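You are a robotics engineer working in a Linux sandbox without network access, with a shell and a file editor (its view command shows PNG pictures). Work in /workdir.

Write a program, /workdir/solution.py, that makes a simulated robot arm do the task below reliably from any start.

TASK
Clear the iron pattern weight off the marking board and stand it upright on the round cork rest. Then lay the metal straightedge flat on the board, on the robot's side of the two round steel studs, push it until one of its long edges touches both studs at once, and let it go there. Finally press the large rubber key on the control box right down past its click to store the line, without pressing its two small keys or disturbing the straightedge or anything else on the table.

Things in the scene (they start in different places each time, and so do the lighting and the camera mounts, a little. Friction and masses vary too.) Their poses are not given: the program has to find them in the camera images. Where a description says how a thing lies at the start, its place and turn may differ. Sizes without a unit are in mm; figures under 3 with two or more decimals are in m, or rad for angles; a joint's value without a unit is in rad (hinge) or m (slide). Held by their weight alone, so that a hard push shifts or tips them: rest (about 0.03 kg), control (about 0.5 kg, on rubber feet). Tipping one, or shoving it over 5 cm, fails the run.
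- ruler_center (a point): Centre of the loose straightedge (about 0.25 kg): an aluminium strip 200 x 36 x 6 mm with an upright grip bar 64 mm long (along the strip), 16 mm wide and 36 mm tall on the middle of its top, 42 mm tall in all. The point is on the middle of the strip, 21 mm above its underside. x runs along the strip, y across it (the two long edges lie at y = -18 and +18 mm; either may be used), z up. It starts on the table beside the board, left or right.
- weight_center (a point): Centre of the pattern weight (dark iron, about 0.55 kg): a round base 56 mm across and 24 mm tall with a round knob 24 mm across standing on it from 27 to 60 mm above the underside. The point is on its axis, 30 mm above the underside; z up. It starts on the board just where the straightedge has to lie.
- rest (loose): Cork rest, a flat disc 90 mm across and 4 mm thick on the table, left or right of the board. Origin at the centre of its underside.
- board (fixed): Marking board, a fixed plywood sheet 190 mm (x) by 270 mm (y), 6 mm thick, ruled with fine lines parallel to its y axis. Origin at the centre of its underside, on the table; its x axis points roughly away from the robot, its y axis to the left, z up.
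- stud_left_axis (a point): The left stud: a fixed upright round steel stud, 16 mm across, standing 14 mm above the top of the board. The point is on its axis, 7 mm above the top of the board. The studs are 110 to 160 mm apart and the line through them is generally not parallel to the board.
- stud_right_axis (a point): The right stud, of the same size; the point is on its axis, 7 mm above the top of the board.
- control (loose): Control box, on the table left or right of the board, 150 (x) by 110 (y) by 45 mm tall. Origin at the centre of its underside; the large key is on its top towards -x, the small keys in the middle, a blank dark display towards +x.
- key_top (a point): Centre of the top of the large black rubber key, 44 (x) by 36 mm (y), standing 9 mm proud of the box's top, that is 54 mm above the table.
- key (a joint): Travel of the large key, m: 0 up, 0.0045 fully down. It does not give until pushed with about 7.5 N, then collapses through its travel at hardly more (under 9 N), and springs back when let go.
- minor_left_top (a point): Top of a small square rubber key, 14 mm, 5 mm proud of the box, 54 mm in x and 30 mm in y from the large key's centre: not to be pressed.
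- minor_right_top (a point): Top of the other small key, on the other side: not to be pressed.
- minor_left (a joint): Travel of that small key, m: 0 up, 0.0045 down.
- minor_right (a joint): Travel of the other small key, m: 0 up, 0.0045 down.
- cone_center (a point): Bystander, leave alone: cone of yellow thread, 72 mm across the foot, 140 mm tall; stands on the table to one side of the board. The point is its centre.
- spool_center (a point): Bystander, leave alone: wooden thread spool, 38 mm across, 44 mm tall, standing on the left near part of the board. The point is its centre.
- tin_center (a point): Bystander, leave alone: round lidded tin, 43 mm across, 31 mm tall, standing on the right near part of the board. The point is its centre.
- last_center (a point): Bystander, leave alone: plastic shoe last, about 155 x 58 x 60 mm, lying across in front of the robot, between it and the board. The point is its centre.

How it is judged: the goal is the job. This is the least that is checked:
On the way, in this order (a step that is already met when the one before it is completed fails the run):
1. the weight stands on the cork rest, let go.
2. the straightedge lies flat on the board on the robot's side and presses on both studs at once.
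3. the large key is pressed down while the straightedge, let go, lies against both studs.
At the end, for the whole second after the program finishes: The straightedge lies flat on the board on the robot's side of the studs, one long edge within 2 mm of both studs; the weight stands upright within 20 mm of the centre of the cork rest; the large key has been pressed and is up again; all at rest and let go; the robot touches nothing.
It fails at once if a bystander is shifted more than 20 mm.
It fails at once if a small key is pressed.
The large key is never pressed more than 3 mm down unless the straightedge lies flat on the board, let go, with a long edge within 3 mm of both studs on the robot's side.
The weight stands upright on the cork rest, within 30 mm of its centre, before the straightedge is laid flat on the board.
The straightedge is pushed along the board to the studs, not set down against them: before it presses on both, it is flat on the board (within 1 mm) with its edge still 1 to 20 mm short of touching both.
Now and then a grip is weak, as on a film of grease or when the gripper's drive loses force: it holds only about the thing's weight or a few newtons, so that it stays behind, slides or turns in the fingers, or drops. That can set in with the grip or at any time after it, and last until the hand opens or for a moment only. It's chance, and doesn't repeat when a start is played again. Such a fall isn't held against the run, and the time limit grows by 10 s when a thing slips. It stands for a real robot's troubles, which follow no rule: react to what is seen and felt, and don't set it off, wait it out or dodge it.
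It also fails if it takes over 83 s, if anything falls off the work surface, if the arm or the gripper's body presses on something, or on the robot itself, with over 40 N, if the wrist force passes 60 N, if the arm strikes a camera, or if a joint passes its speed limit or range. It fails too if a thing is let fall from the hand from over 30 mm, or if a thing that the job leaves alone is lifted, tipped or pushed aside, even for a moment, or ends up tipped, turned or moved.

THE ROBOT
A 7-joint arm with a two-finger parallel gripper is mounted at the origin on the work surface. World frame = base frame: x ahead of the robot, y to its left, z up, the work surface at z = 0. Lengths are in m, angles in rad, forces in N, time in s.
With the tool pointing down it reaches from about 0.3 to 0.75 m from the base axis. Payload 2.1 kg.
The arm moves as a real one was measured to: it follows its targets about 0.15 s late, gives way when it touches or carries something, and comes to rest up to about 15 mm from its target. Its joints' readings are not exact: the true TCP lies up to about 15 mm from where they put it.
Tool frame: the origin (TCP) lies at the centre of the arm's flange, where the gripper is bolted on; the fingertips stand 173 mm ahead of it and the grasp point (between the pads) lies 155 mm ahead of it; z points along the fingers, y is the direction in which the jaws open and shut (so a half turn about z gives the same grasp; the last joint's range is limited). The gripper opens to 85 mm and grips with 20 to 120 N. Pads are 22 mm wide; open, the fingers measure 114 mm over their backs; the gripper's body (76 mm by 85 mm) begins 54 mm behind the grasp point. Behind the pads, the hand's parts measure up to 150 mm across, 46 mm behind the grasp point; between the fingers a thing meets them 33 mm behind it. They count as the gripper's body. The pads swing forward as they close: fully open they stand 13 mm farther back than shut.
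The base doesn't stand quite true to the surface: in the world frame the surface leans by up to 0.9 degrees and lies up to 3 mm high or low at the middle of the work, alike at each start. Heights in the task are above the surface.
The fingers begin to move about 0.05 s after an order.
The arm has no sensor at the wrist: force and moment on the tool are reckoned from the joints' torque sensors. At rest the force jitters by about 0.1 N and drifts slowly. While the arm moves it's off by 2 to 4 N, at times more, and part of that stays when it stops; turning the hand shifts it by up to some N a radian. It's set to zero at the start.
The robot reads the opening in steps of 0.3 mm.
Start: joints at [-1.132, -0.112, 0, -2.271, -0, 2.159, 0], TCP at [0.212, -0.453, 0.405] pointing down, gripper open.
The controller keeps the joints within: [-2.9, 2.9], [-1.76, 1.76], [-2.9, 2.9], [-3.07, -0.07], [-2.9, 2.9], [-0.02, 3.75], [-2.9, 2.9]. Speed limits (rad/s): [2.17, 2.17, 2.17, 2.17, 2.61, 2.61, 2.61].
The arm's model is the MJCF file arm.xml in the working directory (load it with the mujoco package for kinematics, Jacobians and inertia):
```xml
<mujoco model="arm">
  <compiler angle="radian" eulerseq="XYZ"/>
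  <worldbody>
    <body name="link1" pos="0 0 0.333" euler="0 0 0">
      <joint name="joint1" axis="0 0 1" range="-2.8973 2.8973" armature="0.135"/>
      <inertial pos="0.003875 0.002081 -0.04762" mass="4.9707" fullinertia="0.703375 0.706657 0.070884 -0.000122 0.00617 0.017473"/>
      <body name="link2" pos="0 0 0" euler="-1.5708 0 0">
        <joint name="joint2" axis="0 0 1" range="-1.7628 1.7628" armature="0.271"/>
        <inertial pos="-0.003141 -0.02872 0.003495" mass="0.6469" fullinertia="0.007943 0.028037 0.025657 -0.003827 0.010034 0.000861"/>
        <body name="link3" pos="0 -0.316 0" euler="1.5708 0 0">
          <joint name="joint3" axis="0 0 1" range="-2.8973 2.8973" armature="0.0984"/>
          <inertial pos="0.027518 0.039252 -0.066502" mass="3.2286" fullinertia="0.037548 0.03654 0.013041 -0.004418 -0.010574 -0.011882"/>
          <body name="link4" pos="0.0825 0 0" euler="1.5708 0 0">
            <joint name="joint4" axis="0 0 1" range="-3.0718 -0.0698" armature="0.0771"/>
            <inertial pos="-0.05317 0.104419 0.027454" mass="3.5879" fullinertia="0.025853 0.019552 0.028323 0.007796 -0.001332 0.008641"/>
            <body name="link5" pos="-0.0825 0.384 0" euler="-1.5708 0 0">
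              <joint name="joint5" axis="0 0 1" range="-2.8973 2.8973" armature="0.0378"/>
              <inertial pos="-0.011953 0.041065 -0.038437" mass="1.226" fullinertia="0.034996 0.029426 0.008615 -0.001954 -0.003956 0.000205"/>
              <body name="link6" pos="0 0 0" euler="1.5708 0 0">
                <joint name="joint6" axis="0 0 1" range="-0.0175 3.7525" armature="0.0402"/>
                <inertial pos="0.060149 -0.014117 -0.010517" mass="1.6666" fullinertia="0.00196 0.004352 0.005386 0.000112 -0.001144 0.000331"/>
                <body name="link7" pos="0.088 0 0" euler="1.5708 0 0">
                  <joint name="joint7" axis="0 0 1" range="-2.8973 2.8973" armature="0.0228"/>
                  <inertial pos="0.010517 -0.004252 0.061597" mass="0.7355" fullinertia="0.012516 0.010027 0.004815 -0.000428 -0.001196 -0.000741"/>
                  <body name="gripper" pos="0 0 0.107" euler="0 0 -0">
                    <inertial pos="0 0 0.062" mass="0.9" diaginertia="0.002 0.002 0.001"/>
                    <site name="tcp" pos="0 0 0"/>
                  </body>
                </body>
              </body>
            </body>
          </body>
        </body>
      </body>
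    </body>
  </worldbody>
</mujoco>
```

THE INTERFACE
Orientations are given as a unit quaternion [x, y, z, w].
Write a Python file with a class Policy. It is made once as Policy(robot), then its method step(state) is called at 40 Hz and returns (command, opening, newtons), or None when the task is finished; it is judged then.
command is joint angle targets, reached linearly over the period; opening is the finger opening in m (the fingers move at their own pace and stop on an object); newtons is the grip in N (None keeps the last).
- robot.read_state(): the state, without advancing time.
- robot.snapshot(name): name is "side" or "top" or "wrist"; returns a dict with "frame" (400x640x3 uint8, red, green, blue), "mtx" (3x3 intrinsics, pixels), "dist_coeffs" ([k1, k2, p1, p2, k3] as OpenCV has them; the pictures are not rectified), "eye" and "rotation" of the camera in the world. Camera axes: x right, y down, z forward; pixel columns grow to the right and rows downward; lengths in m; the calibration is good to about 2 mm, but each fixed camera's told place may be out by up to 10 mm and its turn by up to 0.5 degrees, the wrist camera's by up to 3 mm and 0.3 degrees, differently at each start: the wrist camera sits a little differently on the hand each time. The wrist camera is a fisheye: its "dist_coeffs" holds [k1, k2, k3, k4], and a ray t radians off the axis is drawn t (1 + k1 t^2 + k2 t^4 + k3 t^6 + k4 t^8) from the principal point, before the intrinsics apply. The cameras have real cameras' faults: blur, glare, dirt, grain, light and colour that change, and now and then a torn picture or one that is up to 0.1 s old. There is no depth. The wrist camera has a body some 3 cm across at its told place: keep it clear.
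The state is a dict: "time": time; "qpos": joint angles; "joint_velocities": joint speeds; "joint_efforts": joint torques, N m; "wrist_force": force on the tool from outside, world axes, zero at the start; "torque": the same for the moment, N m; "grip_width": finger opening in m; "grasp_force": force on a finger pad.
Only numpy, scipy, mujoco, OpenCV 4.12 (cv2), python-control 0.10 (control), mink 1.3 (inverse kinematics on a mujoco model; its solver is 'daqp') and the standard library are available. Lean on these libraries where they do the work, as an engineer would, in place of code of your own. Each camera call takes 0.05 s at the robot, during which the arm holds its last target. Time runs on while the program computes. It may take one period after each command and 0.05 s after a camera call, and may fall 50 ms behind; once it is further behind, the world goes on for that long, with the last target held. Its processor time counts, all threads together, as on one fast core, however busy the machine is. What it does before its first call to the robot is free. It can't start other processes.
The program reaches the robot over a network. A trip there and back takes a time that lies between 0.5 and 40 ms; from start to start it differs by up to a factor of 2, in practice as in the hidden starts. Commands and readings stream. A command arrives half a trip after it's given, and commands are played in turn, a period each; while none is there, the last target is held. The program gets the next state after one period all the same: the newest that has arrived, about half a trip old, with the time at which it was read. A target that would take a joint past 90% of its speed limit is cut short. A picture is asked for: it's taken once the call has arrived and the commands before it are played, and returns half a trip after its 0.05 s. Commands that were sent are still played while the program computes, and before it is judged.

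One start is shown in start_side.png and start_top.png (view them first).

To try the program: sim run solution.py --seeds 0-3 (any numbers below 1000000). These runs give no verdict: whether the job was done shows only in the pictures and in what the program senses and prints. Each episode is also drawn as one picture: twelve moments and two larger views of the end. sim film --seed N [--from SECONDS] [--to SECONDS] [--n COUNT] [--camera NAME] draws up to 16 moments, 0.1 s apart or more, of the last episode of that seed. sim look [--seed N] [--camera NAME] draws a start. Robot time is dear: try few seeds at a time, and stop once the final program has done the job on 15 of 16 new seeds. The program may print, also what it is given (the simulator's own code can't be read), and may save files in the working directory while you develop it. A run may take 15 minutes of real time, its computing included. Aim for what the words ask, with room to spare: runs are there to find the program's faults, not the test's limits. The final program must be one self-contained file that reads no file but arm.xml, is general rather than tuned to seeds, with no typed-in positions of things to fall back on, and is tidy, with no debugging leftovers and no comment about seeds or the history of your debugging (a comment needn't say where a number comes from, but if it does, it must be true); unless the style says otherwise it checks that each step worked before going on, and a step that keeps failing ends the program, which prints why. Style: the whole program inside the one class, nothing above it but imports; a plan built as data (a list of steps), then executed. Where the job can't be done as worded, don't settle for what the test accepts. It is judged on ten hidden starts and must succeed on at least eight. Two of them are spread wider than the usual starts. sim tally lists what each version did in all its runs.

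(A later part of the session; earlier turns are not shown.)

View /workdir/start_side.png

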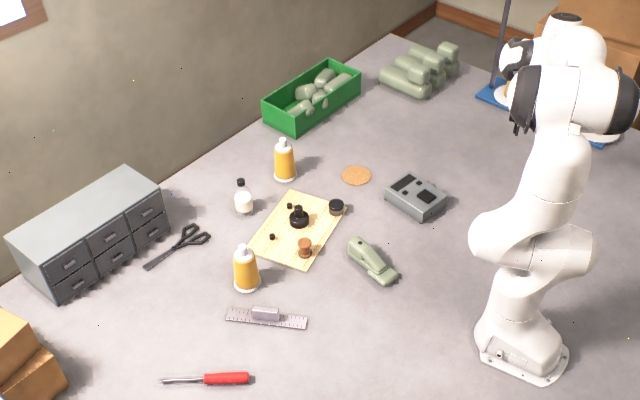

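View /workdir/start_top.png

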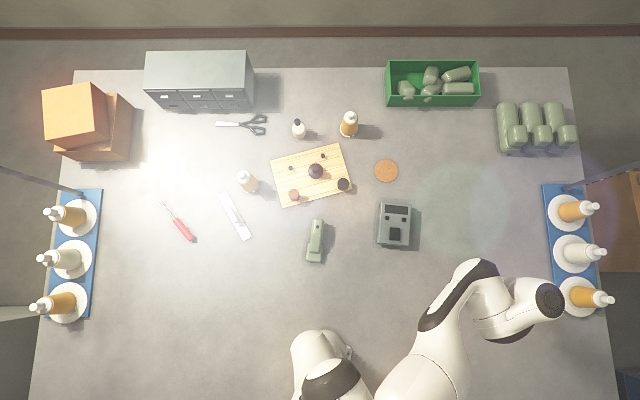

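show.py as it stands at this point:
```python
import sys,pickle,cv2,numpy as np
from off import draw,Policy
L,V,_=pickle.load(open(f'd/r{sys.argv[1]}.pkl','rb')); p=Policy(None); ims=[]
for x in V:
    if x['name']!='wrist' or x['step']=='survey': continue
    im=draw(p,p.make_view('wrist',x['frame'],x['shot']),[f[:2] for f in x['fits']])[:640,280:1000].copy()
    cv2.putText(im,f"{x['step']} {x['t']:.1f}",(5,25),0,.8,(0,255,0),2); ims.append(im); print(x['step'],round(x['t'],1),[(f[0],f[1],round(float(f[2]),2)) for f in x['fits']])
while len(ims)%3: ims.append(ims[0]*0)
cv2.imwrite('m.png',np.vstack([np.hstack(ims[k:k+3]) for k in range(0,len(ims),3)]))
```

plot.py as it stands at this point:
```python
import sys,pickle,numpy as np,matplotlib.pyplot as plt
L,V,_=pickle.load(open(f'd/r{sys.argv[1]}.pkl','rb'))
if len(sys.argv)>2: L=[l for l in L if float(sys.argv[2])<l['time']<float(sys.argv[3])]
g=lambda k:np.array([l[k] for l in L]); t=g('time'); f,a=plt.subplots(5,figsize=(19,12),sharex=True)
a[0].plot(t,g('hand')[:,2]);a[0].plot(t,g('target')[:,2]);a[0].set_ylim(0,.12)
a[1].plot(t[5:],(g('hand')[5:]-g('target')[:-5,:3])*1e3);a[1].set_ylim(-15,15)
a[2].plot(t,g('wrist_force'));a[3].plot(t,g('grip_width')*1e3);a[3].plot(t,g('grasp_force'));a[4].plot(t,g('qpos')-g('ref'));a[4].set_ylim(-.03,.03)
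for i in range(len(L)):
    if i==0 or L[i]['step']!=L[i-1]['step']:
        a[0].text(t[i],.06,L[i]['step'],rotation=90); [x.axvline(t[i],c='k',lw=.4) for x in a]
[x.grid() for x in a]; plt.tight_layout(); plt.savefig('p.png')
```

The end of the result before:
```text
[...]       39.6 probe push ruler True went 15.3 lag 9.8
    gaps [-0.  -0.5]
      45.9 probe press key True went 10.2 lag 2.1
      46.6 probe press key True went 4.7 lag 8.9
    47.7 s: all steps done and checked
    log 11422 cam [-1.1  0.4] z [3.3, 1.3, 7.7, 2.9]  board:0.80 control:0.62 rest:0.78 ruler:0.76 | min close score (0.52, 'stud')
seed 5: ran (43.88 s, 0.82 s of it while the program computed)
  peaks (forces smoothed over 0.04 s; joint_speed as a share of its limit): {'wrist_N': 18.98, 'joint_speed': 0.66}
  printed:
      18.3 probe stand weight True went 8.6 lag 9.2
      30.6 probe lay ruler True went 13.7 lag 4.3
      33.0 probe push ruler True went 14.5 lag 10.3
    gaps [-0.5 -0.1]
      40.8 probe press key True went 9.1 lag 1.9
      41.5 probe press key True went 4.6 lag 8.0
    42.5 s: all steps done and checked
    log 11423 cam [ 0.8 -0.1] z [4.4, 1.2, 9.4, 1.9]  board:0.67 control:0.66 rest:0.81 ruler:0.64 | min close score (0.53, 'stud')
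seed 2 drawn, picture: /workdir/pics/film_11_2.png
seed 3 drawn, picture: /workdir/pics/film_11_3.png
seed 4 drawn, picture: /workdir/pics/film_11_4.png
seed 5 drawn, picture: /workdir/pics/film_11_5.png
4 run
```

```bash
cd /workdir; python show.py 11420; python plot.py 11422
```

View /workdir/m.png

View /workdir/p.png

```text
find rest 5.3 [('rest', array([0.6954, 0.1862, 0.0044, 0.    ]), 0.94)]
centre camera 8.2 [('board', array([ 0.6669, -0.1322,  0.0071,  0.0605]), 0.64)]
centre camera 10.7 [('board', array([ 0.6672, -0.135 ,  0.0073,  0.0614]), 0.87)]
measure board 10.7 [('board', array([ 0.6657, -0.1337,  0.0073,  0.0605]), 0.88), ('weight', array([ 0.6269, -0.164 ,  0.0133,  0.    ]), 0.79), ('tin', array([ 0.6054, -0.2391,  0.0133,  0.    ]), 0.91), ('spool', array([ 0.5928, -0.0297,  0.0133,  0.    ]), 0.79), ('stud', array([ 0.6935, -0.0672,  0.0133,  0.    ]), 0.89), ('stud', array([ 0.7037, -0.1932,  0.0133,  0.    ]), 0.86)]
find weight 13.0 [('weight', array([ 0.6269, -0.1644,  0.0133,  0.    ]), 0.72)]
lift weight 16.4 []
check weight 22.0 [('weight', array([0.6958, 0.1884, 0.0084, 0.    ]), 0.75)]
find ruler 24.0 [('ruler', array([0.5127, 0.225 , 0.0096, 0.1115]), 0.81)]
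lift ruler 27.8 []
check ruler 36.8 [('ruler', array([ 0.6741, -0.1401,  0.001 , -1.4926]), 0.75), ('stud', array([ 0.6953, -0.0677,  0.001 ,  0.    ]), 0.75), ('stud', array([ 0.7054, -0.1989,  0.001 ,  0.    ]), 0.63)]
find control 40.1 [('control', array([ 0.5056, -0.4162,  0.0056,  0.1785]), 0.8)]
```

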